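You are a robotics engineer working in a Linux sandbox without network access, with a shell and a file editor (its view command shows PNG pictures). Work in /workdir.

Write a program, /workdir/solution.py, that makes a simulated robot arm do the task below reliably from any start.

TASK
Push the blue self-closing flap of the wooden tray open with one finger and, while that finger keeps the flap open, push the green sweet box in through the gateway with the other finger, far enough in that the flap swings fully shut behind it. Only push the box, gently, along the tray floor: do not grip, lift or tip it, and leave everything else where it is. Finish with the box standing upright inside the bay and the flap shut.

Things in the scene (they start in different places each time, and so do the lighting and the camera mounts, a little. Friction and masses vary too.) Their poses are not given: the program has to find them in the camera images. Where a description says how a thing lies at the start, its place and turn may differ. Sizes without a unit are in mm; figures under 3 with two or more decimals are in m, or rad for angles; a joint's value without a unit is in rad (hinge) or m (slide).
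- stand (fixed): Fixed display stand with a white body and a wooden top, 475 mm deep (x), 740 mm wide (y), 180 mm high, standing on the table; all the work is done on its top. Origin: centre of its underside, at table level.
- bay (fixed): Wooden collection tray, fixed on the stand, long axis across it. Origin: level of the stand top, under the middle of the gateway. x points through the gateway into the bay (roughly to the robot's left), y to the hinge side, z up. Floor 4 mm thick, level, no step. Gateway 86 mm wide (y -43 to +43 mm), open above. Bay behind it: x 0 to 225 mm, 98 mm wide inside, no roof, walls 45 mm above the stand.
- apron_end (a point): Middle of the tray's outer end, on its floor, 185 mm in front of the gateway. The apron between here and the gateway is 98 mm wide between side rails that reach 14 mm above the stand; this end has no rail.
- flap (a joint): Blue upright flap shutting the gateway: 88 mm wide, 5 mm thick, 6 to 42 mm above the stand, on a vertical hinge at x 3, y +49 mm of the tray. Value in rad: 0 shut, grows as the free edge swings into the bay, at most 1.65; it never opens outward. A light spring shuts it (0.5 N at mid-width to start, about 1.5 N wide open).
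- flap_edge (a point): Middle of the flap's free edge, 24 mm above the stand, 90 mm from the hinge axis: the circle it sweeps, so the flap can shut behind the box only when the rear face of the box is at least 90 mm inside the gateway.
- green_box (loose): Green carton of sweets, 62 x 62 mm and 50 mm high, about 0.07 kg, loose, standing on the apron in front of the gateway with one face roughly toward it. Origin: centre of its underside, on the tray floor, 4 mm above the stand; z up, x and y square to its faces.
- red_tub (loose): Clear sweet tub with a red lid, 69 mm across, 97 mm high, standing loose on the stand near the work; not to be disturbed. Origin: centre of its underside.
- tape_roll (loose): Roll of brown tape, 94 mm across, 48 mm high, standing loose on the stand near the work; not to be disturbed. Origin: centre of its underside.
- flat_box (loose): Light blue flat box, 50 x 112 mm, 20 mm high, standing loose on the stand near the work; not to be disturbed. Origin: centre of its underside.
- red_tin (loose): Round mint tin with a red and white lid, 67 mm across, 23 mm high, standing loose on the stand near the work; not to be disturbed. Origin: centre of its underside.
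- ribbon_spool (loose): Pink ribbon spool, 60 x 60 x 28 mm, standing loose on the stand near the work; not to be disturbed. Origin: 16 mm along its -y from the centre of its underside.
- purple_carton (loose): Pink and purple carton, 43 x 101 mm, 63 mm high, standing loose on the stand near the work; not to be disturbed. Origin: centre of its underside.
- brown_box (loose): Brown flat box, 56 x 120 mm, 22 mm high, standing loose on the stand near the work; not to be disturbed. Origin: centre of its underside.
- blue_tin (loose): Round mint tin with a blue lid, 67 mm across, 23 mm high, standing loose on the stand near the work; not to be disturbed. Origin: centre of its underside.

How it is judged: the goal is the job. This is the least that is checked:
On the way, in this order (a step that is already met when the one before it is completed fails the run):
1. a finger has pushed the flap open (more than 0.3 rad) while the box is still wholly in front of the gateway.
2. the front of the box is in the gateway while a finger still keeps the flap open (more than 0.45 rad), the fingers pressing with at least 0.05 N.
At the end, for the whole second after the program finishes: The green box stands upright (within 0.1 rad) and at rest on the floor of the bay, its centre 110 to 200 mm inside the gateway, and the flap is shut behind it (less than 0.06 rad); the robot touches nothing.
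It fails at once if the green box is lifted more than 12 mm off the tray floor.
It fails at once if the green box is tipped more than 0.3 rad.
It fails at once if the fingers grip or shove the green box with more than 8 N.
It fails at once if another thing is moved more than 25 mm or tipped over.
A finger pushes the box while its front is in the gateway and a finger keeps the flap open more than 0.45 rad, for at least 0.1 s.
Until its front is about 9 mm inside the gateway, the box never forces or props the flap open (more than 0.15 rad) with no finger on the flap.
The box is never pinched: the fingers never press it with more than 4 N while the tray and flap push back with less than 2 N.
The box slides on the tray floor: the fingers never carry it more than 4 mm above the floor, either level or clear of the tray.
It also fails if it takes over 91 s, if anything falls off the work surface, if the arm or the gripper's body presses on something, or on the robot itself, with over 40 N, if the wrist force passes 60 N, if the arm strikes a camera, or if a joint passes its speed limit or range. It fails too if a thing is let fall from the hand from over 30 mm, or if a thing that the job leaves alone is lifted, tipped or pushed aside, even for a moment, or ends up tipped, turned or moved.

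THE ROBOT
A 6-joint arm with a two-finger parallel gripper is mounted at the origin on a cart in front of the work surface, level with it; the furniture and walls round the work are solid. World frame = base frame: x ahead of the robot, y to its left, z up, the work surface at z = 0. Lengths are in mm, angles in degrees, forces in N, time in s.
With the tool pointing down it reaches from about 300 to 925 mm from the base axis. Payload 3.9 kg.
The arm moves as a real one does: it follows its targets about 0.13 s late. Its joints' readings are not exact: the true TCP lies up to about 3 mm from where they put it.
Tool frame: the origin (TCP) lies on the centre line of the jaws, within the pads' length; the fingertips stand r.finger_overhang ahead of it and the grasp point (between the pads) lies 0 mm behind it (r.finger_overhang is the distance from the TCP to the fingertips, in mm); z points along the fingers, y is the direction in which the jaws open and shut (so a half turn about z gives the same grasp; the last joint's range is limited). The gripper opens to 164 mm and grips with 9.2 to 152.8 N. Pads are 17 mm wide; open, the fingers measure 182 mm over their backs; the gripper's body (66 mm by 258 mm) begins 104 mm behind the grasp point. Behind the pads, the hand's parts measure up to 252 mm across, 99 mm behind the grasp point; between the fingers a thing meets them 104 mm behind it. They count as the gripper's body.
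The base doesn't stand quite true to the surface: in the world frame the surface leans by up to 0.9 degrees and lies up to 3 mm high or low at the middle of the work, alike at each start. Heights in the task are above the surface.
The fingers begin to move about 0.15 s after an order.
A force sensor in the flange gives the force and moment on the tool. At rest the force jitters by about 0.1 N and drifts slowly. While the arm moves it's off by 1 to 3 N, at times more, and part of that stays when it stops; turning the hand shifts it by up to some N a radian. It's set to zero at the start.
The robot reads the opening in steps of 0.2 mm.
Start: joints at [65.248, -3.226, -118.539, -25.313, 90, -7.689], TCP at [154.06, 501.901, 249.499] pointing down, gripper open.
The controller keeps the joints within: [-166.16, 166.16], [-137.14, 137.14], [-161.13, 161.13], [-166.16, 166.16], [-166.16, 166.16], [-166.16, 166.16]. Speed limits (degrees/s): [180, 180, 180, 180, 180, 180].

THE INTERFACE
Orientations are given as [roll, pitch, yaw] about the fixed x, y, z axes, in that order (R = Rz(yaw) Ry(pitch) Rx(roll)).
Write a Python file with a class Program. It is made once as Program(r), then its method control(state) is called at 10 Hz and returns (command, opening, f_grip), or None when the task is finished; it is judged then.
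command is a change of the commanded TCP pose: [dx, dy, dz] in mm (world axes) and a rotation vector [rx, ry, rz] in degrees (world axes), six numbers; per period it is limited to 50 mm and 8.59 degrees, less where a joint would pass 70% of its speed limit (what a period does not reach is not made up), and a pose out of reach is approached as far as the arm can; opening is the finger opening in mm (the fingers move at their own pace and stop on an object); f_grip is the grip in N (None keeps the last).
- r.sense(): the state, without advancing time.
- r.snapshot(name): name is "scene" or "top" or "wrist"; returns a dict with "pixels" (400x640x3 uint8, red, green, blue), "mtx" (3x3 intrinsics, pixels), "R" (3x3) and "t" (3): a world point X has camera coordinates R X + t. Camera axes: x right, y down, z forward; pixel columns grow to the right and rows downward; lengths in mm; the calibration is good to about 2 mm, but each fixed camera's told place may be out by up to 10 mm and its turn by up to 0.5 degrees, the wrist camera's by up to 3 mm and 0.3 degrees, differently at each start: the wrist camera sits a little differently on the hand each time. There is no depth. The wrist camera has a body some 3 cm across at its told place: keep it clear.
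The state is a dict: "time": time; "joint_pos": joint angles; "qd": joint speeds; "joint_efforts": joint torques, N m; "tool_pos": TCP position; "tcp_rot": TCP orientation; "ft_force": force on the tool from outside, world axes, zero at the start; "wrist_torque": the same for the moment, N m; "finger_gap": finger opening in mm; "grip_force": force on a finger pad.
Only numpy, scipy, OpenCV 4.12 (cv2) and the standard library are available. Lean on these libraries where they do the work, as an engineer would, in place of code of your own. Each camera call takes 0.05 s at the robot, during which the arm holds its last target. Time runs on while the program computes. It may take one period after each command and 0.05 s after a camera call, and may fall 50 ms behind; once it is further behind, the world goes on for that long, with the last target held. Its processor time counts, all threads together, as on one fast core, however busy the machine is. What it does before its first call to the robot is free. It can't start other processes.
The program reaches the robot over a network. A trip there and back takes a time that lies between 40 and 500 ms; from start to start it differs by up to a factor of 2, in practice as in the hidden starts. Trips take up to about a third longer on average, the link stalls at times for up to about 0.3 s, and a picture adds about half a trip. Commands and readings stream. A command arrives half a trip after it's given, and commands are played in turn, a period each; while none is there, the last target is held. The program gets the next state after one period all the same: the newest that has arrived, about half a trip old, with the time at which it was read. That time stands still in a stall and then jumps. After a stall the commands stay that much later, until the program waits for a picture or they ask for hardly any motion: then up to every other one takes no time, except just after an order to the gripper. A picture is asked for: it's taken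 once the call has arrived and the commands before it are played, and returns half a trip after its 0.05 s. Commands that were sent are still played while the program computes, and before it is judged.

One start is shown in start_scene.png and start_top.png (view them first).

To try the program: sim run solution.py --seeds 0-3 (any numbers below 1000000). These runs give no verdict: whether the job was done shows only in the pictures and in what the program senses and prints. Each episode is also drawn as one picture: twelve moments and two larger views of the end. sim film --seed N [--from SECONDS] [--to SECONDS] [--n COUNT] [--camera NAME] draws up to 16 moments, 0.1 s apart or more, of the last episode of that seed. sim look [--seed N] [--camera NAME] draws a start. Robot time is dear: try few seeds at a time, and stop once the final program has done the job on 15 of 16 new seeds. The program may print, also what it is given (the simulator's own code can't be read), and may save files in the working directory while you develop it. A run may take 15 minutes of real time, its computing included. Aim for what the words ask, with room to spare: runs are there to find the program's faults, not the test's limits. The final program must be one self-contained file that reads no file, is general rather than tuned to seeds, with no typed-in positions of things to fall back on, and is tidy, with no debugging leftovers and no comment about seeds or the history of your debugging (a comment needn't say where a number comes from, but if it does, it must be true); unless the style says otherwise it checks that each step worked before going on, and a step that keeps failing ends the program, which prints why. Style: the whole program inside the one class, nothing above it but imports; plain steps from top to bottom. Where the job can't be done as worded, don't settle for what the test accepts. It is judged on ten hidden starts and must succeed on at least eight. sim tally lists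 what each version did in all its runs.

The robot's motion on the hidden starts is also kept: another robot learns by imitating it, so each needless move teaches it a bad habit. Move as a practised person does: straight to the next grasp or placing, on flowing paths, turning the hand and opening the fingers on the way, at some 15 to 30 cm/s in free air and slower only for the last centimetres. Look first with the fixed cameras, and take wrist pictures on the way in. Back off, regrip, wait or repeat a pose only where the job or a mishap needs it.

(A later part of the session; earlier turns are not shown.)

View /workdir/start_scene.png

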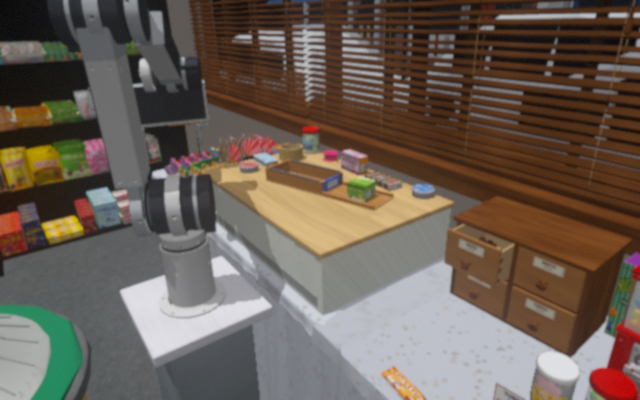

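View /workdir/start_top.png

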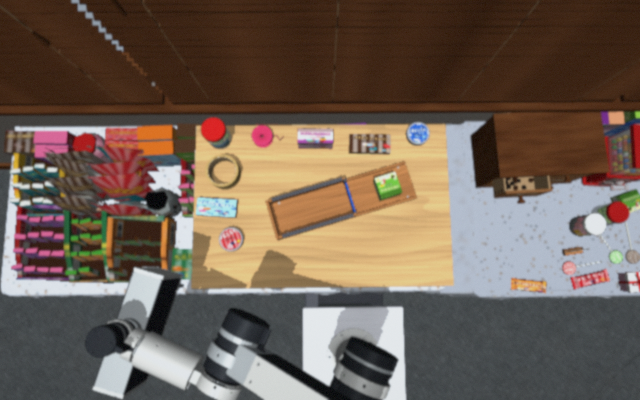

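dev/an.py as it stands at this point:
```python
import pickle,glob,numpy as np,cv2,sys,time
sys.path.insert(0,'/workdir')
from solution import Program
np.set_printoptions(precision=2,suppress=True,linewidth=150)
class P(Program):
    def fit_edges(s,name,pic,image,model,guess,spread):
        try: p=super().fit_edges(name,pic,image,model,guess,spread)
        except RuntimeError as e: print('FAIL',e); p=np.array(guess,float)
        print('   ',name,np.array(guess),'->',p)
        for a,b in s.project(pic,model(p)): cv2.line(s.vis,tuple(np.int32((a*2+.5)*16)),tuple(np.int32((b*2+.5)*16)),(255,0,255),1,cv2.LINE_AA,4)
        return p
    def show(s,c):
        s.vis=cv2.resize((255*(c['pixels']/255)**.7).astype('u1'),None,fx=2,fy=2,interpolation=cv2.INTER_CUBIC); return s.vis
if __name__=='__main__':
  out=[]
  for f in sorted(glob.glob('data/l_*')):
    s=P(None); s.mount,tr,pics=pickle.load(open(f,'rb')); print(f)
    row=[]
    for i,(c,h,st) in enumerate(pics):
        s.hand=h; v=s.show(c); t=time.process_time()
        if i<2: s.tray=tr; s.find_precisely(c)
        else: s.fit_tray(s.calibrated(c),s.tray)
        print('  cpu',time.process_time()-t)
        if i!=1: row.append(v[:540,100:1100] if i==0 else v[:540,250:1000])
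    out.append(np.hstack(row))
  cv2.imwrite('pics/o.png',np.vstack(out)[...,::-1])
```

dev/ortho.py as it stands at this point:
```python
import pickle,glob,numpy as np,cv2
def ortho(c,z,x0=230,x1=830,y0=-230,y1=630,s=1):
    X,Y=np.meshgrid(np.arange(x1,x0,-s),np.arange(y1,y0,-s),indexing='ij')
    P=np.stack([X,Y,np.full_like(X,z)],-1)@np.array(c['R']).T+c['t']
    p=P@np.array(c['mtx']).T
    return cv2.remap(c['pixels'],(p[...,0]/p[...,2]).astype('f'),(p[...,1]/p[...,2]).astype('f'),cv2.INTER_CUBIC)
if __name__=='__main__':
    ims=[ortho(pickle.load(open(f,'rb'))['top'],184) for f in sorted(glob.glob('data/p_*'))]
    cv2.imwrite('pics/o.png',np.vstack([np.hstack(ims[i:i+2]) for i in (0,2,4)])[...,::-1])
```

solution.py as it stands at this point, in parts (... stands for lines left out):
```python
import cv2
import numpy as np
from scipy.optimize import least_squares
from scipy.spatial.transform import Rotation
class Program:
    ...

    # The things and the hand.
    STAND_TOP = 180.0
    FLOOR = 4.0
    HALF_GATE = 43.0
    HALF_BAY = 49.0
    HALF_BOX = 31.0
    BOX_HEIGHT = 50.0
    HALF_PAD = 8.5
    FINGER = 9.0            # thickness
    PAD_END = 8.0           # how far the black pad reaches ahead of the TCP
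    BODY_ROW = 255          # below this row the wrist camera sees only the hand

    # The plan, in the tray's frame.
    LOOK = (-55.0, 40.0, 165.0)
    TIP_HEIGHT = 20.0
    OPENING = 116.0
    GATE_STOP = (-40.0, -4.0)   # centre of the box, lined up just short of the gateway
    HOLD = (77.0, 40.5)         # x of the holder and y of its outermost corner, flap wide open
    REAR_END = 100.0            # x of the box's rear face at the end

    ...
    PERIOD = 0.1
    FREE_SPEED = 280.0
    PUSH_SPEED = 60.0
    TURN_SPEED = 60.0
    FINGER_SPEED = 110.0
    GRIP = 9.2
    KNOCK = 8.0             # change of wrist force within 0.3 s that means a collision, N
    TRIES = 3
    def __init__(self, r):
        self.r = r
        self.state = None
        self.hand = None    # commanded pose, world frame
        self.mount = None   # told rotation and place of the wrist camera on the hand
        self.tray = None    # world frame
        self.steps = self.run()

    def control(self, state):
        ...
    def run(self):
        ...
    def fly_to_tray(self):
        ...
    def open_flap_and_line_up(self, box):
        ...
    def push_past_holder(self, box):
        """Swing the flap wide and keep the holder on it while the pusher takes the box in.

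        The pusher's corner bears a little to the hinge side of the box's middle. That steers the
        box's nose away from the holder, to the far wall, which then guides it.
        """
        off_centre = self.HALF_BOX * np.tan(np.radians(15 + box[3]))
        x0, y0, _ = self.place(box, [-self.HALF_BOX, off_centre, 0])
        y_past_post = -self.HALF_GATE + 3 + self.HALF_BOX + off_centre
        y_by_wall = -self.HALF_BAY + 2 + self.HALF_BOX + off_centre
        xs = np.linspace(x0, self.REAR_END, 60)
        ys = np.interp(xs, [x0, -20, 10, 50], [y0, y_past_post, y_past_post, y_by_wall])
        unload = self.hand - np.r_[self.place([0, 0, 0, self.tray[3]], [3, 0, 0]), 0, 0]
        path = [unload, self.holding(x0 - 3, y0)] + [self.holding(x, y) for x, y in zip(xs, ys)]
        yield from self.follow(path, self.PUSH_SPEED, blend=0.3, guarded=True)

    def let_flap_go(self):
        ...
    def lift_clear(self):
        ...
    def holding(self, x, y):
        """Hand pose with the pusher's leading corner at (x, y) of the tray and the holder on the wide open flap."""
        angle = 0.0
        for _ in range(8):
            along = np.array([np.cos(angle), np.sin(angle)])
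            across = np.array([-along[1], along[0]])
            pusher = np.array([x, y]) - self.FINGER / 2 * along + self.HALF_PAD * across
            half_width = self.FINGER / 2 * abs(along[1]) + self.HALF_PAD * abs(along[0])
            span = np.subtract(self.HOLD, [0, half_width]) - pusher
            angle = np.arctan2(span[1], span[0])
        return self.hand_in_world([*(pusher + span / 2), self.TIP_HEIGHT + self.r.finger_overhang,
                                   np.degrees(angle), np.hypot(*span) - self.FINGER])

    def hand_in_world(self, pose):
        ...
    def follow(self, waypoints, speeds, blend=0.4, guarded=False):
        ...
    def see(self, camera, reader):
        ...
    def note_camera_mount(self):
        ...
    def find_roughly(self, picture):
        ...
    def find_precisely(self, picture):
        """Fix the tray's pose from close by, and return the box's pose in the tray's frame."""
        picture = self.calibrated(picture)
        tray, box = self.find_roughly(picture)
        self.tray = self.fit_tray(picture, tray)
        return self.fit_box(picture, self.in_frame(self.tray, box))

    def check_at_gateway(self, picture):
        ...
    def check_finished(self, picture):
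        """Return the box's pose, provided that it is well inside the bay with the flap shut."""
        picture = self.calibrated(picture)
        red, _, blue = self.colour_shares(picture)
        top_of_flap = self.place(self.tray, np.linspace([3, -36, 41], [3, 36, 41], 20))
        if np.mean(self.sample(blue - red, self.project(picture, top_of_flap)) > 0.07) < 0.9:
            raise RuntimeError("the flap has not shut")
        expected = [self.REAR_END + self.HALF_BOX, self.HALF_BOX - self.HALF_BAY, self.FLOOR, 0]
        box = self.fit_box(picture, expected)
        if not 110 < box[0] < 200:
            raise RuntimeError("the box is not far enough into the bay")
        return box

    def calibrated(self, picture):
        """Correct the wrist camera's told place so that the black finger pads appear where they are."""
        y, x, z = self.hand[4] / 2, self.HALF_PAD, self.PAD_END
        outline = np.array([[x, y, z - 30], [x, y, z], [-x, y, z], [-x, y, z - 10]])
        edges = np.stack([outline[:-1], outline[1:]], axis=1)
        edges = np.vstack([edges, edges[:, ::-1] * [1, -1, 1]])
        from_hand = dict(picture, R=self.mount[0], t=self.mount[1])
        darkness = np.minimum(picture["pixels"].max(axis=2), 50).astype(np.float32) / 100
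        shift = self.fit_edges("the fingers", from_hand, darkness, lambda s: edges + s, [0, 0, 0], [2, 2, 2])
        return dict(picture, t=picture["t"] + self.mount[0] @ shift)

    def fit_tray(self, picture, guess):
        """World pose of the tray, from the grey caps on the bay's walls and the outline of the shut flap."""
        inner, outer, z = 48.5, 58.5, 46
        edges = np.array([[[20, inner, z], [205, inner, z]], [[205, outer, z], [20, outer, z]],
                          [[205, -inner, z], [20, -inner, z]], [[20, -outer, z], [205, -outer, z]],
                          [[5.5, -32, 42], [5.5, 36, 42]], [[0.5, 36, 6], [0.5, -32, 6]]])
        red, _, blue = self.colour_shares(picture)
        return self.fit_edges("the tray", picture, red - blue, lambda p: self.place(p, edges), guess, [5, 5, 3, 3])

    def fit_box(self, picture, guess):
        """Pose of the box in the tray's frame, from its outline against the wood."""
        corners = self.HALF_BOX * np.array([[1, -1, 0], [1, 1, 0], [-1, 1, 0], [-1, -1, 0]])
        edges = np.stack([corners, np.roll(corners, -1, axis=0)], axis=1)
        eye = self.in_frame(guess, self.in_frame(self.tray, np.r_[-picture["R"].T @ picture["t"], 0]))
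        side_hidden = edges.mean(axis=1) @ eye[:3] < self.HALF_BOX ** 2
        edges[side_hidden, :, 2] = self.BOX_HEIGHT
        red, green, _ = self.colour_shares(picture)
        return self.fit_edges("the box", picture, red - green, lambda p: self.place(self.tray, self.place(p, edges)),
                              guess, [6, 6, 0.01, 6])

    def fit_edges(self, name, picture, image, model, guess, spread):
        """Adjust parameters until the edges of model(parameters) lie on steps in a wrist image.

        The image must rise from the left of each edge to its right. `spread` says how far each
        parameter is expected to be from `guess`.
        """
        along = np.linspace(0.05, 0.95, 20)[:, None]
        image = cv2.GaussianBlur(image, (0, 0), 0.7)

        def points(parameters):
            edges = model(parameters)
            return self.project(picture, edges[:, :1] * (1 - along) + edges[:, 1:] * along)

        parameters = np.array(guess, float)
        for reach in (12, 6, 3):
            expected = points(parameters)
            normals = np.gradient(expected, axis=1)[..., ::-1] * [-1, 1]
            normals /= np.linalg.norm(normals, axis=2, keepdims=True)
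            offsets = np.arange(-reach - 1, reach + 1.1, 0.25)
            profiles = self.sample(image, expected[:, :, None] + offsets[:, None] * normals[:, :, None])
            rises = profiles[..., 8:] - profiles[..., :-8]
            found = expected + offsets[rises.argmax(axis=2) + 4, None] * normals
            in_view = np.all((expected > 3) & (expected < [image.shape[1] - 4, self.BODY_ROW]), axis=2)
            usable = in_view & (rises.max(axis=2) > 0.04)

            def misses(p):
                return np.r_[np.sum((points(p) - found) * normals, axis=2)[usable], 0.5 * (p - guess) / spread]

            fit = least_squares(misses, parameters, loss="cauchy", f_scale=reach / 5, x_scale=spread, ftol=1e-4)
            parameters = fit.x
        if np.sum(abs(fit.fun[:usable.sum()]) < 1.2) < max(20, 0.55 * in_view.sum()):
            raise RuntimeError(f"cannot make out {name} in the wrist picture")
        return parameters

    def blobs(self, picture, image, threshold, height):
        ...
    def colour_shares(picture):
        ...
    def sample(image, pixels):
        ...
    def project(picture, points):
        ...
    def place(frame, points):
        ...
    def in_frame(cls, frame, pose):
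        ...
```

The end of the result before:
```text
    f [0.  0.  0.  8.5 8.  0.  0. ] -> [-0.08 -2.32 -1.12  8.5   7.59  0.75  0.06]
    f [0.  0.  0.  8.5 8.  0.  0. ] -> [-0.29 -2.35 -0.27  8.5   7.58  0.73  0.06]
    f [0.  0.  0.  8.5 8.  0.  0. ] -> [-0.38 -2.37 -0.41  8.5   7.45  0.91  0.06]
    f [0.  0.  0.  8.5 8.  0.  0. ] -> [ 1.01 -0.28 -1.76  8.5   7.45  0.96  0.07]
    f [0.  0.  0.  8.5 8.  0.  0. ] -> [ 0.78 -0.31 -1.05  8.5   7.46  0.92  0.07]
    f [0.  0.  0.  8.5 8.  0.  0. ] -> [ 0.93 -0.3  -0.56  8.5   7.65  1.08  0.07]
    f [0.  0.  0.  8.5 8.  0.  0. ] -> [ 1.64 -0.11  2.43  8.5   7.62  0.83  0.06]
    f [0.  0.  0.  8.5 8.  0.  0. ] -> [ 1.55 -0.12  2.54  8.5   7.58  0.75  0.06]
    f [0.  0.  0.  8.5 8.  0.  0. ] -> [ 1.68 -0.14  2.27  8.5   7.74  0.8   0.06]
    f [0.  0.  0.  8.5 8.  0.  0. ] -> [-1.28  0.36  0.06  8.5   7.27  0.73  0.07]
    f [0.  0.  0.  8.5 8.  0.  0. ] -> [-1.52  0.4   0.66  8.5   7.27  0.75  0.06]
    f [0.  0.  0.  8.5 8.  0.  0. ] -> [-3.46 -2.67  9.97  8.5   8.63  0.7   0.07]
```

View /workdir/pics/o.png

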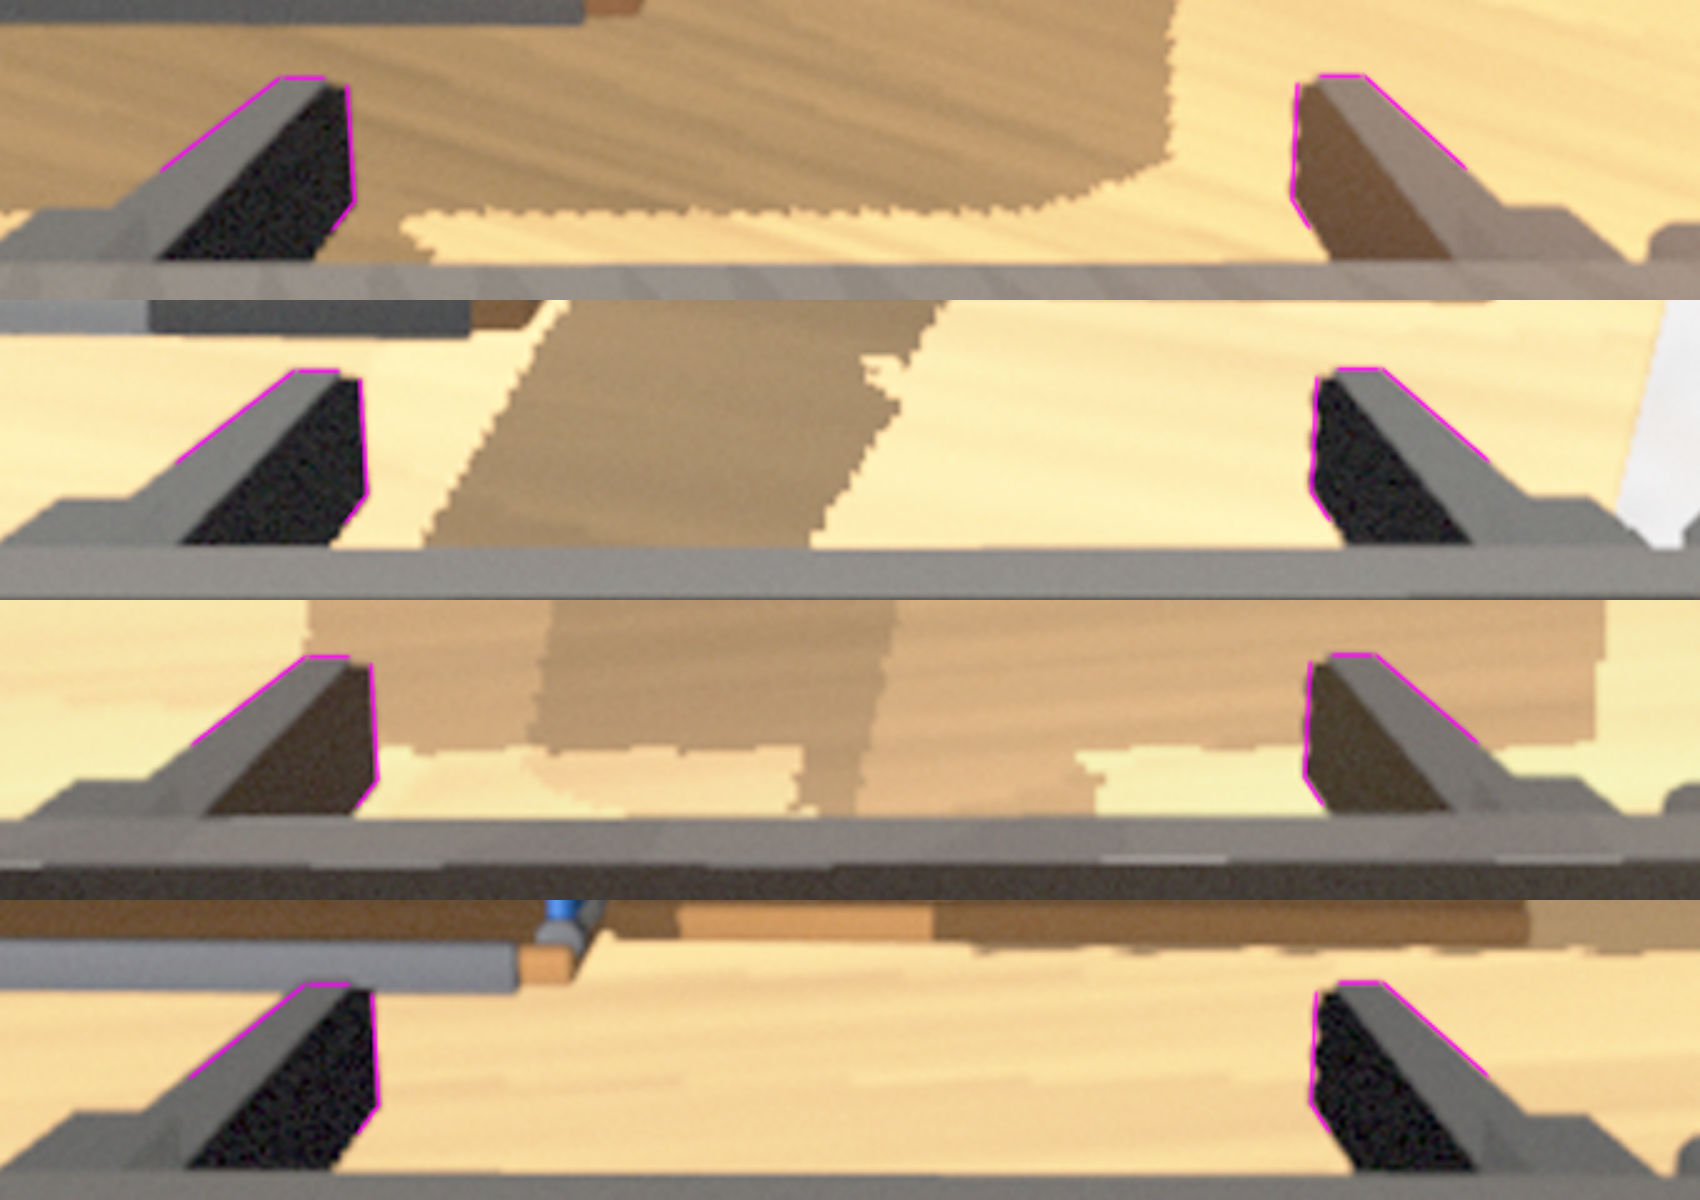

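```bash
cd /workdir; python3 - <<'E'
s=open('solution.py').read()
def rep(a,b):
    global s
    assert s.count(a)==1,(a,s.count(a)); s=s.replace(a,b)
rep('''    FINGER = 9.0            # thickness
    PAD_END = 8.0           # how far the black pad reaches ahead of the TCP
    BODY_ROW = 255          # below this row the wrist camera sees only the hand
''','''    FINGER = 9.0            # thickness at the tip
    TAPER = 0.06            # gain in thickness per mm up the finger's back
    BODY_ROW = 250          # below this row the hand's body may block the wrist camera
''')
rep("    BOX_HEIGHT = 50.0\n","    BOX_HEIGHT = 50.0\n    FLAP_TOP = 42.0\n")
rep("LOOK = (-55.0, 40.0, 165.0)","LOOK = (-55.0, 55.0, 165.0)")
rep('''        self.tray = None    # world frame
''','''        self.camera_shift = None    # correction to the wrist camera's told translation
        self.tray = None    # world frame
''')
rep('''            half_width = self.FINGER / 2 * abs(along[1]) + self.HALF_PAD * abs(along[0])
''','''            half_width = back * abs(along[1]) + self.HALF_PAD * abs(along[0])
''')
rep('''        angle = 0.0
''','''        back = self.FINGER / 2 + self.TAPER * (self.FLAP_TOP - self.TIP_HEIGHT)
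        angle = 0.0
''')
rep('''        picture = self.calibrated(picture)
        tray, box = self.find_roughly(picture)
        self.tray = self.fit_tray(picture, tray)
        return self.fit_box(picture, self.in_frame(self.tray, box))
''','''        self.camera_shift = self.mount[0] @ self.fit_fingers(picture)
        picture = self.calibrated(picture)
        tray, box = self.find_roughly(picture)
        self.tray = self.fit_tray(picture, tray)
        x, y, _, yaw = self.in_frame(self.tray, box)
        return self.fit_box(picture, [x, y, self.FLOOR, yaw])
''')
a=s.index('        """Correct the wrist camera'); b=s.index('    def fit_tray')
s=s[:a]+'''        return dict(picture, t=picture["t"] + self.camera_shift)

    def fit_fingers(self, picture):
        """How far the fingers, outlined against the stand, appear from where the camera's told mount puts them."""
        x, face, tip = self.HALF_PAD, self.hand[4] / 2, self.r.finger_overhang
        back = face + self.FINGER
        pad_x, pad_y = x - 1, face + 0.8    # the visible end of the pad is slightly inset
        edges = np.array([[[x, back + 35 * self.TAPER, tip - 35], [x, back, tip]],
                          [[x, back - 0.5, tip], [x, face + 3.5, tip]],
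                          [[pad_x, pad_y, tip], [-pad_x, pad_y, tip]],
                          [[-pad_x, pad_y, tip], [-pad_x, pad_y, tip - 10]]])
        edges = np.vstack([edges, edges[:, ::-1] * [1, -1, 1]])
        from_hand = dict(picture, R=self.mount[0], t=self.mount[1])
        warmth = picture["pixels"] @ np.float32([1, 0, -0.6]) / 400
        return self.fit_edges("the fingers", from_hand, warmth, lambda shift: edges + shift, [0, 0, 0], [2, 2, 2])

'''+s[b:]
open('solution.py','w').write(s)
E
cat > dev/wrap_full.py <<'E'

import pickle,time
np.set_printoptions(precision=1,suppress=True,linewidth=150)
Base=Program
class Program(Base):
    STOPS=True
    pics=[]; log=[]
    def control(s,st):
        c=super().control(st); s.log.append((st,s.hand.copy()))
        if c is None: pickle.dump((s.mount,s.camera_shift,s.tray,s.pics,s.log),open('/workdir/data/f_%d.pkl'%int(time.time()*1000),'wb'))
        return c
    def see(s,cam,reader):
        def rd(p):
            if cam=='wrist': s.pics.append((p,s.hand.copy()))
            o=reader(p); print('%.1f'%s.state['time'],reader.__name__,o); return o
        return super().see(cam,rd)
    def follow(s,w,v,blend=.4,guarded=False):
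        if s.STOPS and len(w)>50:
            for a,b in ((0,14),(14,27),(27,38),(38,50),(50,62)):
                yield from super().follow(w[a:b],v,blend,guarded)
                yield [0]*6,s.hand[4],s.GRIP
                s.pics.append((s.r.snapshot('wrist'),s.hand.copy()))
        else: yield from super().follow(w,v,blend,guarded)
E
cat > dev/an3.py <<'E'
import sys; sys.path.insert(0,'dev')
from an import *
class R: finger_overhang=11
n=int(sys.argv[1]); out=[]
for f in sorted(glob.glob('data/f_*'))[-n:]:
    s=P(R); s.mount,s.camera_shift,s.tray,pics,log=pickle.load(open(f,'rb')); print(f,s.tray,s.mount[0].T@s.camera_shift)
    row=[]
    for c,h in pics:
        c=s.calibrated(c)
        X,Y=np.meshgrid(np.arange(-90,190,.5),np.arange(70,-70,-.5))
        im=s.sample(c['pixels'][...,0],s.project(c,s.place(s.tray,np.dstack([X,Y,X*0+54]))))
        uv=s.project(c,s.place(s.tray,np.dstack([X,Y,X*0+54]))).astype('f')
        im=cv2.remap((255*(c['pixels']/255)**.7).astype('u1'),uv,None,cv2.INTER_CUBIC)
        for y in (-49,-43,13,22,49): cv2.line(im,(0,int((70-y)*2)),(560,int((70-y)*2)),(255,0,255) if abs(y)>30 else (0,255,255),1)
        row.append(im)
    while len(row)%3: row.append(row[0]*0)
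    out+=[np.hstack(row[i:i+3]) for i in range(0,len(row),3)]
    F=np.array([l[0]['ft_force'] for l in log]); print('max dF .3s',np.linalg.norm(F[3:]-F[:-3],axis=1)[35:].max(),'grip',max(l[0]['grip_force'] for l in log),'q6',min(l[0]['joint_pos'][5] for l in log))
cv2.imwrite('pics/o.png',np.vstack(out)[...,::-1])
E
cat solution.py dev/wrap_full.py > dev/t.py; sim run dev/t.py --seeds 0; python3 dev/an3.py 1
```

View /workdir/pics/o.png

```text
seed 0: ran (20.17 s)
  peaks (forces smoothed over 0.04 s; joint_speed as a share of its limit): {'wrist_N': 1.74, 'joint_speed': 0.32}
  printed:
    0.0 find_roughly (array([511.1, -39.1, 180. ,  82.9]), array([ 490.1, -172. ,  184. ,   94.5]))
    4.0 find_precisely [-127.9    2.2    4.    10.8]
    7.6 check_at_gateway [-40.2  -3.1   4.    0.1]
    Stopped: the flap has not shut.
seed 0 drawn, picture: /workdir/pics/film_12_0.png
1 run
data/f_1799213980628.pkl [504.55 -36.38 179.55  83.2 ] [-0.59  0.28 -0.87]
max dF .3s 3.5347953568286736 grip 0.5814812723528462 q6 -109.79951777182563
```

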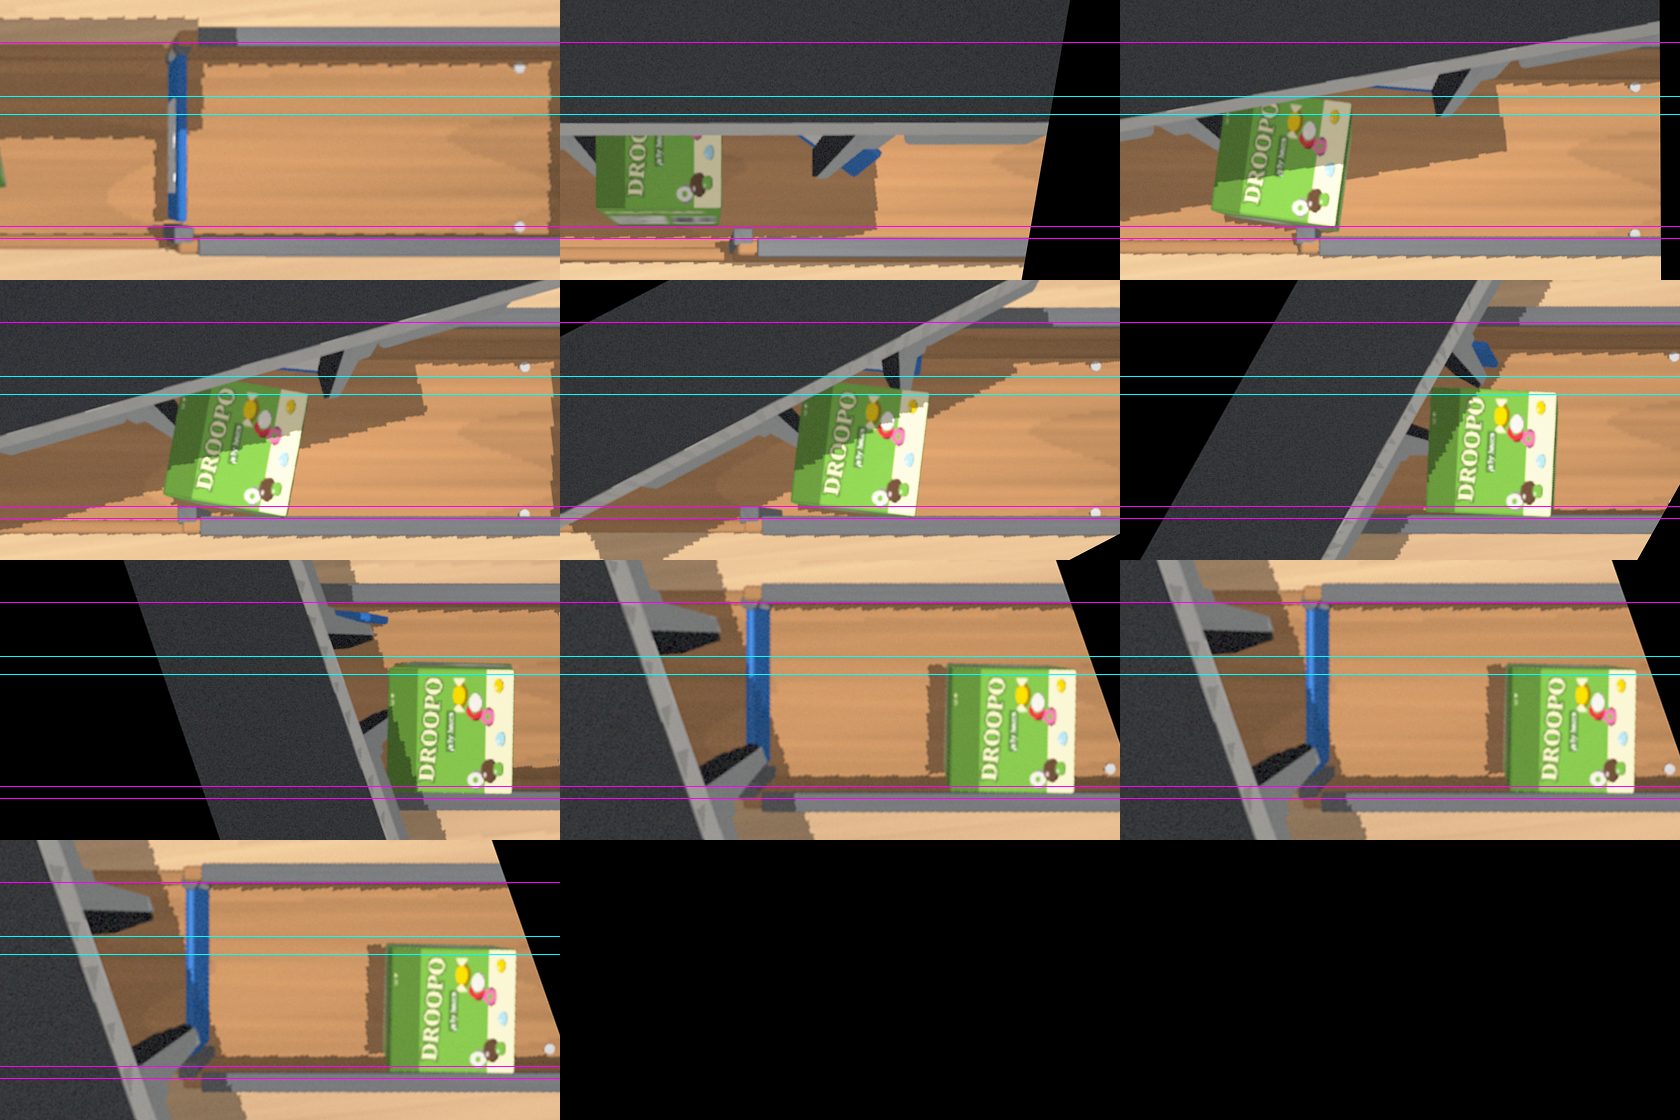

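```bash
cd /workdir; python3 - <<'E'
s=open('solution.py').read()
def rep(a,b):
    global s
    assert s.count(a)==1,(a,s.count(a)); s=s.replace(a,b)
rep('''        top_of_flap = self.place(self.tray, np.linspace([3, -36, 41], [3, 36, 41], 20))
        if np.mean(self.sample(blue - red, self.project(picture, top_of_flap)) > 0.07) < 0.9:
            raise RuntimeError("the flap has not shut")
''','''        front_edge = np.array([[[-2.5, -15, 0], [-2.5, -50, 0]], [[-2.5, -50, 0], [-2.5, -85, 0]]])
        angle, = self.fit_edges("the shut flap", picture, red - blue,
                                lambda p: self.place(self.tray, self.place([*self.HINGE_TOP, p[0]], front_edge)), [0], [3])
        if angle > 3:
            raise RuntimeError("the flap has not shut")
''')
rep("    FLAP_TOP = 42.0\n","    HINGE_TOP = (3.0, 49.0, 42.0)\n")
rep("self.FLAP_TOP - self","self.HINGE_TOP[2] - self")
rep("(75, 110)","(85, 110)")
open('solution.py','w').write(s)
E
cat > dev/an4.py <<'E'
import sys; sys.path.insert(0,'dev')
from an import *
class R: finger_overhang=11
def dist(A,B):
    A=A.astype('f');B=B.astype('f')
    return min(min(-cv2.pointPolygonTest(A,tuple(map(float,p)),True) for p in B),min(-cv2.pointPolygonTest(B,tuple(map(float,p)),True) for p in A))
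for f in sorted(glob.glob('data/f_*'))[-int(sys.argv[1]):]:
    s=Program(R); s.mount,s.camera_shift,s.tray,pics,log=pickle.load(open(f,'rb')); print(f)
    for c,h in pics[1:]:
        c=s.calibrated(c); Rw=c['R'].T@s.mount[0]; 
        tcp=c['R'].T@(s.mount[1]+s.camera_shift-c['t']); yaw=np.degrees(np.arctan2(Rw[1,0],Rw[0,0]))
        H=s.in_frame(s.tray,np.r_[tcp,yaw+90]); g=h[4]/2
        if H[2]>60:
            s.hand=h
            try: print('  end',s.check_finished(dict(c,t=c['t']-s.camera_shift)))
            except RuntimeError as e: print(e)
            continue
        hold=s.place(H,[[g,-8.5,0],[g+11,-8.5,0],[g+11,8.5,0],[g,8.5,0]])[:,:2]
        tip=s.place(H,[-g,-8.5,0]); b=None
        guess=[tip[0]+31,np.interp(tip[0],[-70,-40,0,100],[-4,-10,-13,-16]),4,np.interp(tip[0],[-70,-40,0,100],[0,-8,-9,0])]
        try: b=s.fit_box(c,guess)
        except RuntimeError as e: print('  nofit',H); continue
        C=s.place(b,31*np.array([[1,-1,0],[1,1,0],[-1,1,0],[-1,-1,0]]))[:,:2]
        print('  box',b,'nose',C[1],'noseW %.1f rearW %.1f'%(C[0,1],C[3,1]),'holder y %.1f..%.1f x %.1f..%.1f'%(hold[:,1].min(),hold[:,1].max(),hold[:,0].min(),hold[:,0].max()),'clear %.1f'%dist(C,hold),'a %.0f'%H[3],'e %.1f'%s.in_frame(b,np.r_[tip,0])[1], 'dx %.1f'%(s.in_frame(b,np.r_[tip,0])[0]+31))
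E
python3 dev/an4.py 1;  cat solution.py dev/wrap_full.py > dev/t.py; sim run dev/t.py --seeds 1-3; python3 dev/an4.py 3
```

```text
data/f_1799213980628.pkl
  box [-40.21  -3.14   4.     0.11] nose [-9.27 27.92] noseW -34.1 rearW -34.2 holder y -9.2..7.8 x 44.3..55.3 clear 53.5 a 0 e -6.0 dx -0.5
  box [-9.34 -8.49  4.   -7.78] nose [25.57 18.03] noseW -43.4 rearW -35.0 holder y 22.3..41.0 x 71.5..85.4 clear 49.0 a 10 e 6.3 dx 0.4
  box [ 28.33 -11.7    4.   -10.32] nose [64.39 13.24] noseW -47.8 rearW -36.6 holder y 21.1..40.5 x 70.6..85.8 clear 13.4 a 16 e 5.5 dx -0.2
  box [ 60.42 -13.23   4.    -6.73] nose [94.84 13.92] noseW -47.7 rearW -40.4 holder y 20.4..40.6 x 69.3..86.9 clear 4.4 a 28 e 5.6 dx 0.0
  box [ 95.58 -15.72   4.    -2.3 ] nose [127.8   14.01] noseW -47.9 rearW -45.5 holder y 23.0..40.9 x 67.8..88.1 clear 7.2 a 61 e 6.8 dx 0.5
  box [135.58 -15.1    4.    -0.97] nose [167.1   15.37] noseW -46.6 rearW -45.6 holder y 25.1..41.1 x 67.3..87.0 clear 23.1 a 109 e 6.8 dx -4.4
  end [136.38 -15.44   4.    -1.23]
  end [136.43 -15.43   4.    -1.18]
  end [136.45 -15.44   4.    -1.22]
seed 1: ran (19.62 s)
  peaks (forces smoothed over 0.04 s; joint_speed as a share of its limit): {'wrist_N': 1.81, 'joint_speed': 0.32}
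  printed:
    0.0 find_roughly (array([494.8,  74.5, 180. , 107.1]), array([525.5, -55. , 184. , 103.2]))
    3.7 find_precisely [-135.6    0.3    4.    -4.2]
    7.6 check_at_gateway [-42.   -3.    4.    0.4]
    17.6 check_finished [135.8 -15.4   4.   -0.7]
    Done: the box is 136 mm inside the gateway and the flap is shut.
seed 2: ran (11.9 s)
  peaks (forces smoothed over 0.04 s; joint_speed as a share of its limit): {'wrist_N': 1.7, 'joint_speed': 0.24}
  printed:
    0.0 find_roughly (array([518.5,   2.6, 180. ,  84.9]), array([ 495.1, -106.3,  184. ,   80.5]))
    3.9 find_precisely [-112.9    2.9    4.    -5.6]
    Stopped: cannot make out the box in the wrist picture.
seed 3: ran (19.17 s)
  peaks (forces smoothed over 0.04 s; joint_speed as a share of its limit): {'wrist_N': 1.82, 'joint_speed': 0.31}
  printed:
    0.0 find_roughly (array([464. , -51.9, 180. ,  98. ]), array([ 474.4, -182.7,  184. ,   94.5]))
    3.9 find_precisely [-133.    -1.4    4.    -4.3]
    7.6 check_at_gateway [-40.7  -1.    4.   -0.1]
    17.2 check_finished [135.6 -16.5   4.    0.9]
    Done: the box is 136 mm inside the gateway and the flap is shut.
seed 1 drawn, picture: /workdir/pics/film_15_1.png
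seed 2 drawn, picture: /workdir/pics/film_15_2.png
seed 3 drawn, picture: /workdir/pics/film_15_3.png
3 run
data/f_1799214016596.pkl
  nofit [-13.8   -1.47  31.45   0.01]
  nofit [-12.72  -1.62  31.45  -0.01]
  nofit [-12.68  -1.63  31.46  -0.01]
data/f_1799214021624.pkl
  box [-41.54  -1.02   4.    -0.43] nose [-10.3   29.74] noseW -32.3 rearW -31.8 holder y -12.3..4.7 x 44.3..55.3 clear 54.7 a 0 e -11.5 dx 0.9
  box [-11.06  -9.07   4.    -6.09] nose [23.05 18.46] noseW -43.2 rearW -36.6 holder y 21.7..40.3 x 71.3..85.0 clear 50.9 a 10 e 8.2 dx 1.5
  box [ 27.75 -12.45   4.    -6.54] nose [62.08 14.82] noseW -46.8 rearW -39.7 holder y 21.1..40.4 x 70.6..85.8 clear 14.6 a 16 e 8.1 dx 0.5
  box [ 60.01 -14.2    4.    -4.36] nose [93.28 14.35] noseW -47.5 rearW -42.7 holder y 21.0..41.1 x 69.5..87.1 clear 5.4 a 28 e 8.3 dx 0.6
  box [ 94.96 -15.44   4.    -0.85] nose [126.42  15.1 ] noseW -46.9 rearW -46.0 holder y 22.9..40.9 x 67.8..88.0 clear 7.2 a 61 e 7.0 dx 1.2
  nofit [ 85.55   8.45  31.48 109.12]
  end [135.62 -16.5    4.     0.88]
data/f_1799214022399.pkl
  box [-42.06  -2.98   4.     0.37] nose [-11.26  28.22] noseW -33.8 rearW -34.2 holder y -11.9..5.1 x 43.7..54.7 clear 54.7 a 0 e -8.7 dx 0.7
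  box [-11.79  -8.34   4.    -6.77] nose [22.65 18.78] noseW -42.8 rearW -35.5 holder y 21.6..40.3 x 71.3..85.1 clear 51.3 a 10 e 6.4 dx 1.2
  box [ 26.43 -12.11   4.    -9.07] nose [61.93 13.61] noseW -47.6 rearW -37.8 holder y 21.0..40.4 x 70.6..85.7 clear 15.2 a 16 e 6.7 dx 0.6
  box [ 59.14 -13.08   4.    -6.21] nose [93.31 14.39] noseW -47.2 rearW -40.5 holder y 21.1..41.2 x 69.5..87.0 clear 4.9 a 27 e 6.7 dx 0.7
  box [ 94.56 -14.96   4.    -2.51] nose [126.89  14.65] noseW -47.3 rearW -44.6 holder y 22.7..40.7 x 67.7..88.0 clear 6.1 a 60 e 5.9 dx 1.1
  box [134.76 -14.75   4.    -0.55] nose [166.06  15.95] noseW -46.0 rearW -45.4 holder y 24.9..40.9 x 67.2..86.9 clear 22.2 a 109 e 6.7 dx -3.6
  end [135.85 -15.44   4.    -0.69]
```

```bash
cd /workdir; cat > dev/gate.py <<'E'
import sys; sys.path.insert(0,'dev')
from an import *
class R: finger_overhang=11
out=[]
for f in sorted(glob.glob('data/f_*'))[-int(sys.argv[1]):]:
    s=P(R); s.mount,s.camera_shift,s.tray,pics,log=pickle.load(open(f,'rb'))
    c,s.hand=pics[1]; v=s.show(c); 
    try: s.check_at_gateway(c)
    except RuntimeError as e: print(e)
    r,g,b=s.colour_shares(c); ft=cv2.resize(np.clip((r-g)*500+128,0,255).astype('u1'),None,fx=2,fy=2)
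    out.append(np.hstack([v[330:560,330:930],np.dstack([ft[330:560,330:930]]*3)]))
cv2.imwrite('pics/o.png',cv2.resize(np.vstack(out)[...,::-1],None,fx=1.4,fy=1.4))
E
python3 dev/gate.py 4
```

View /workdir/pics/o.png

```text
    the box [-40.  -4.   4.   0.] -> [-40.22  -3.12   4.     0.13]
FAIL cannot make out the box in the wrist picture
    the box [-40.  -4.   4.   0.] -> [-40.  -4.   4.   0.]
    the box [-40.  -4.   4.   0.] -> [-40.66  -0.99   4.    -0.14]
    the box [-40.  -4.   4.   0.] -> [-42.04  -2.99   4.     0.39]
```

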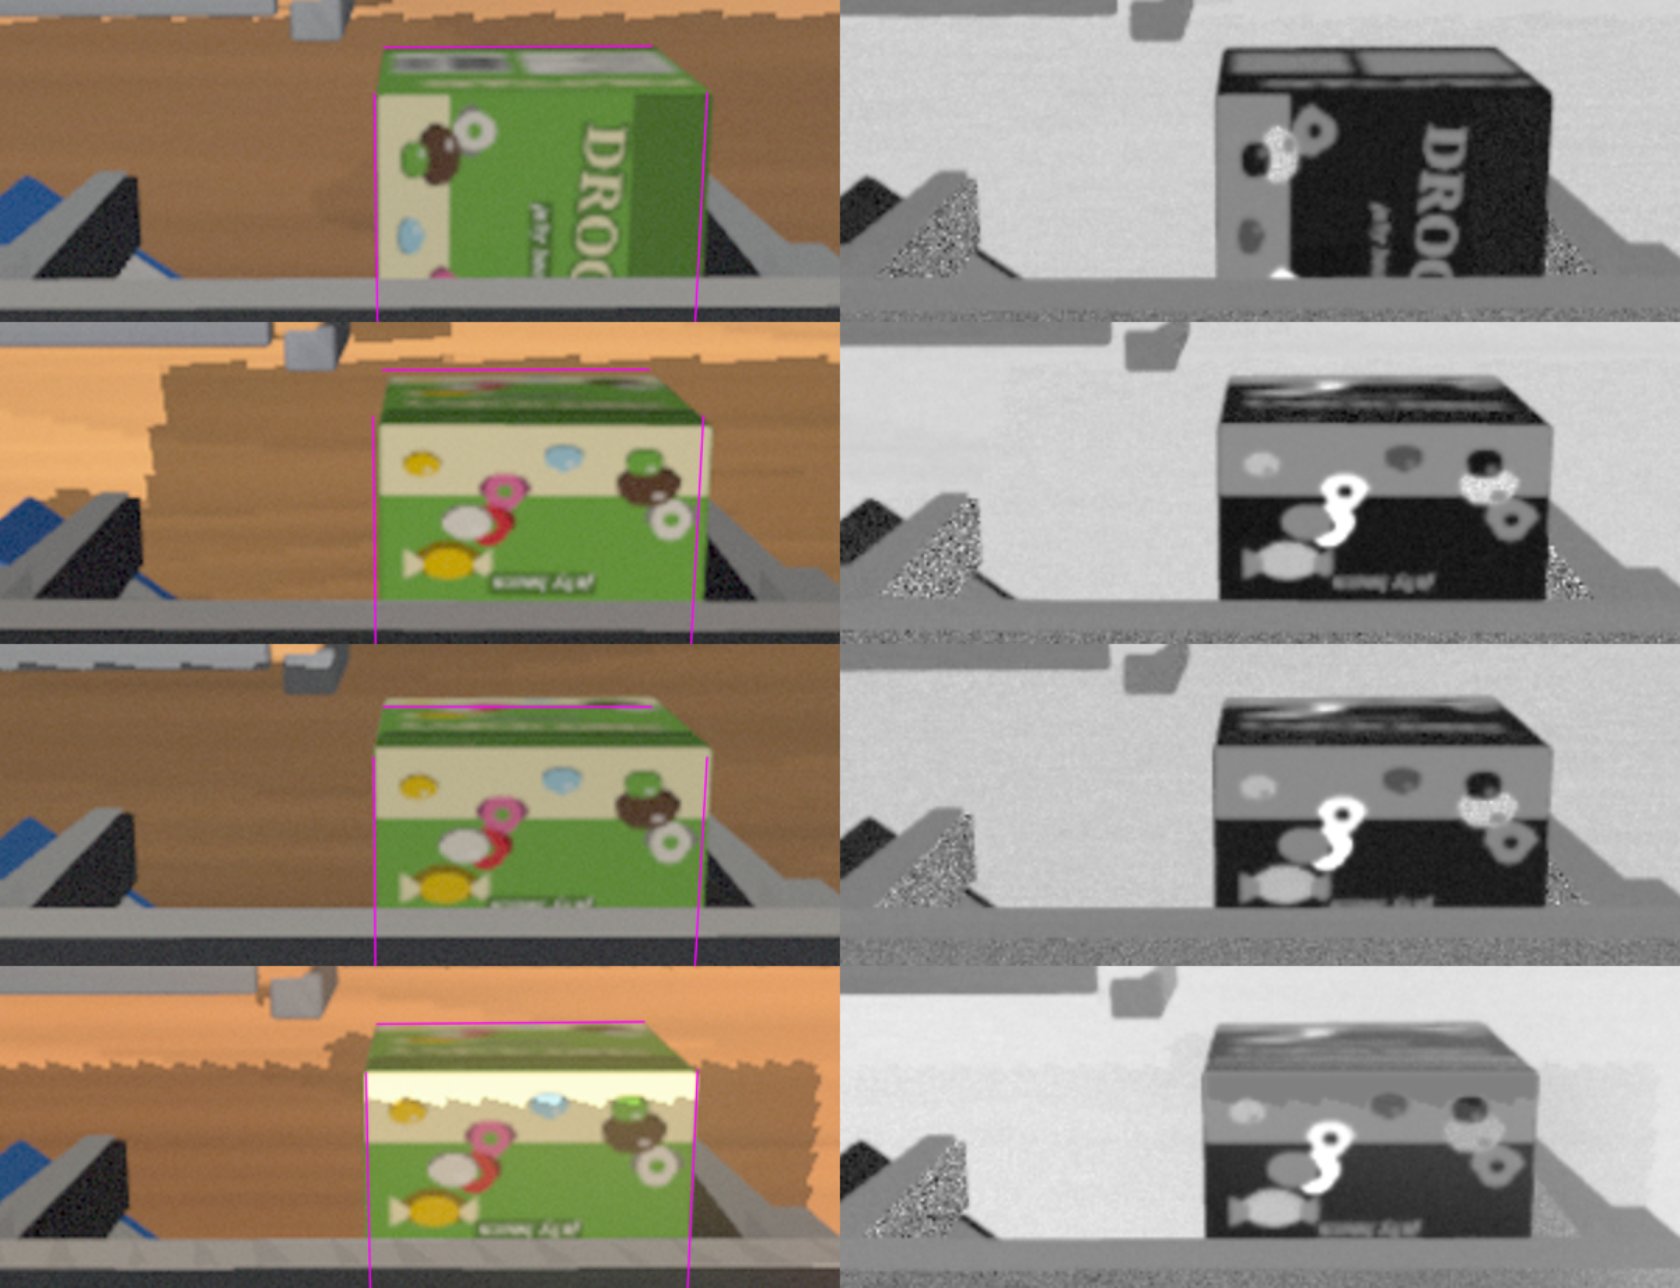

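```bash
cd /workdir; python3 - <<'E'
s=open('solution.py').read()
def rep(a,b):
    global s
    assert s.count(a)==1,(a,s.count(a)); s=s.replace(a,b)
rep('''        return self.fit_edges("the box", picture, red - green, lambda p: self.place(self.tray, self.place(p, edges)),
''','''        wood = np.maximum(red - green, 0)   # the green and the cream print both count as not wood
        return self.fit_edges("the box", picture, wood, lambda p: self.place(self.tray, self.place(p, edges)),
''')
rep("[x0, -20, 10, 50]","[x0, -20, 10, 38]")
rep("max(20, 0.55 * in_view.sum())","max(15, 0.5 * in_view.sum())")
open('solution.py','w').write(s)
E
python3 dev/gate.py 4; python3 dev/an4.py 4
cat > dev/wrap_lim.py <<'E'

Base=Program
class Program(Base):
    def push_past_holder(s,box):
        x=box[0]-31-6
        for y in [38,40.5]+list(np.arange(42,50,.75)):
            s.HOLD=(77.,y); yield from s.follow([s.holding(x,5)],40,blend=.2)
            F=[]
            for i in range(8):
                yield [0]*6,s.hand[4],s.GRIP
                F.append(s.state['ft_force'])
            F=s.place([0,0,0,-s.tray[3]],np.mean(F[-3:],0))
            if y==38: F0=F
            print(y,np.round(F-F0,2))
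            if np.linalg.norm(F-F0)>2.5: break
        s.HOLD=(77.,38); yield from s.follow([s.holding(x,5)],40,blend=.2)
        raise RuntimeError('limit test over')
E
cat solution.py dev/wrap_lim.py > dev/t.py; sim run dev/t.py --seeds 2
```

```text
    the box [-40.  -4.   4.   0.] -> [-40.1   -3.25   4.    -0.1 ]
    the box [-40.  -4.   4.   0.] -> [-40.63  -2.63   4.     0.02]
    the box [-40.  -4.   4.   0.] -> [-40.48  -3.29   4.     0.15]
    the box [-40.  -4.   4.   0.] -> [-41.2   -3.01   4.     0.41]
data/f_1799213980628.pkl
  box [-40.07  -3.25   4.    -0.08] nose [-9.03 27.71] noseW -34.3 rearW -34.2 holder y -9.2..7.8 x 44.3..55.3 clear 53.4 a 0 e -6.0 dx -0.6
  box [-8.97 -8.71  4.   -7.75] nose [25.93 17.83] noseW -43.6 rearW -35.3 holder y 22.3..41.0 x 71.5..85.4 clear 48.6 a 10 e 6.5 dx -0.0
  box [ 28.23 -12.3    4.   -10.24] nose [64.24 12.7 ] noseW -48.3 rearW -37.3 holder y 21.1..40.5 x 70.6..85.8 clear 13.9 a 16 e 6.1 dx -0.2
  box [ 60.37 -13.75   4.    -6.5 ] nose [94.68 13.54] noseW -48.1 rearW -41.0 holder y 20.4..40.6 x 69.3..86.9 clear 4.9 a 28 e 6.2 dx 0.1
  box [ 95.91 -15.32   4.    -2.59] nose [128.28  14.24] noseW -47.7 rearW -44.9 holder y 23.0..40.9 x 67.8..88.1 clear 6.7 a 61 e 6.2 dx 0.2
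  box [135.6  -14.85   4.    -1.12] nose [167.2   15.54] noseW -46.5 rearW -45.2 holder y 25.1..41.1 x 67.3..87.0 clear 23.0 a 109 e 6.4 dx -4.4
  end [136.31 -14.89   4.    -1.18]
  end [136.33 -14.89   4.    -1.21]
  end [136.36 -14.9    4.    -1.13]
data/f_1799214016596.pkl
  box [-40.64  -2.64   4.     0.05] nose [-9.66 28.39] noseW -33.6 rearW -33.7 holder y -10.0..7.0 x 44.2..55.2 clear 53.8 a 0 e -7.3 dx -0.2
  box [-39.55  -2.79   4.    -0.03] nose [-8.54 28.19] noseW -33.8 rearW -33.8 holder y -10.1..6.9 x 45.3..56.3 clear 53.8 a -0 e -7.3 dx -0.2
  box [-39.51  -2.78   4.     0.03] nose [-8.52 28.23] noseW -33.8 rearW -33.8 holder y -10.1..6.9 x 45.3..56.3 clear 53.8 a -0 e -7.3 dx -0.2
data/f_1799214021624.pkl
  box [-40.48  -3.28   4.     0.19] nose [-9.58 27.82] noseW -34.2 rearW -34.4 holder y -12.3..4.7 x 44.3..55.3 clear 53.7 a 0 e -8.9 dx -0.3
  box [-10.39  -9.51   4.    -6.47] nose [23.91 17.8 ] noseW -43.8 rearW -36.8 holder y 21.7..40.3 x 71.3..85.0 clear 50.2 a 10 e 8.3 dx 0.7
  nofit [34.49 18.22 31.44 15.98]
  nofit [49.9  16.2  31.19 27.62]
  box [ 95.4  -15.18   4.    -0.96] nose [126.91  15.3 ] noseW -46.7 rearW -45.7 holder y 22.9..40.9 x 67.8..88.0 clear 6.9 a 61 e 6.7 dx 0.8
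  box [134.97 -15.49   4.     0.8 ] nose [165.53  15.94] noseW -46.1 rearW -46.9 holder y 25.0..40.9 x 67.2..86.9 clear 22.7 a 109 e 7.9 dx -3.6
  end [135.67 -15.93   4.     0.76]
data/f_1799214022399.pkl
  box [-41.17  -2.99   4.     0.37] nose [-10.37  28.21] noseW -33.8 rearW -34.2 holder y -11.9..5.1 x 43.7..54.7 clear 53.8 a 0 e -8.7 dx -0.2
  box [-11.41  -8.44   4.    -6.97] nose [23.12 18.57] noseW -43.0 rearW -35.5 holder y 21.6..40.3 x 71.3..85.1 clear 50.9 a 10 e 6.4 dx 0.8
  box [ 26.65 -12.25   4.    -9.35] nose [62.27 13.31] noseW -47.9 rearW -37.8 holder y 21.0..40.4 x 70.6..85.7 clear 15.0 a 16 e 6.7 dx 0.3
  box [ 59.36 -13.4    4.    -6.67] nose [93.75 13.79] noseW -47.8 rearW -40.6 holder y 21.1..41.2 x 69.5..87.0 clear 5.3 a 27 e 6.7 dx 0.4
  box [ 94.94 -14.74   4.    -2.69] nose [127.36  14.77] noseW -47.2 rearW -44.3 holder y 22.7..40.7 x 67.7..88.0 clear 5.8 a 60 e 5.5 dx 0.7
  box [135.05 -14.5    4.    -0.63] nose [166.39  16.16] noseW -45.8 rearW -45.2 holder y 24.9..40.9 x 67.2..86.9 clear 22.3 a 109 e 6.4 dx -3.9
  end [136.02 -14.98   4.    -0.8 ]
seed 2: ran (26.11 s)
  peaks (forces smoothed over 0.04 s; joint_speed as a share of its limit): {'wrist_N': 1.73, 'joint_speed': 0.24}
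  printed:
    38 [0. 0. 0.]
    40.5 [ 1.65 -0.15 -0.65]
    42.0 [ 1.47 -0.05 -0.17]
    42.75 [ 1.55 -0.34 -0.08]
    43.5 [ 1.6  -0.61 -0.61]
    44.25 [ 2.06 -0.57 -0.43]
    45.0 [ 2.34 -0.2  -0.34]
    45.75 [ 1.91 -0.18 -0.48]
    46.5 [ 1.97 -0.36  0.03]
    47.25 [ 2.24 -0.29 -0.32]
    48.0 [ 2.06 -0.12 -0.55]
    48.75 [ 2.11 -0.18 -0.63]
    49.5 [ 1.79 -0.13 -0.6 ]
    Stopped: limit test over.
seed 2 drawn, picture: /workdir/pics/film_16_2.png
1 run
```

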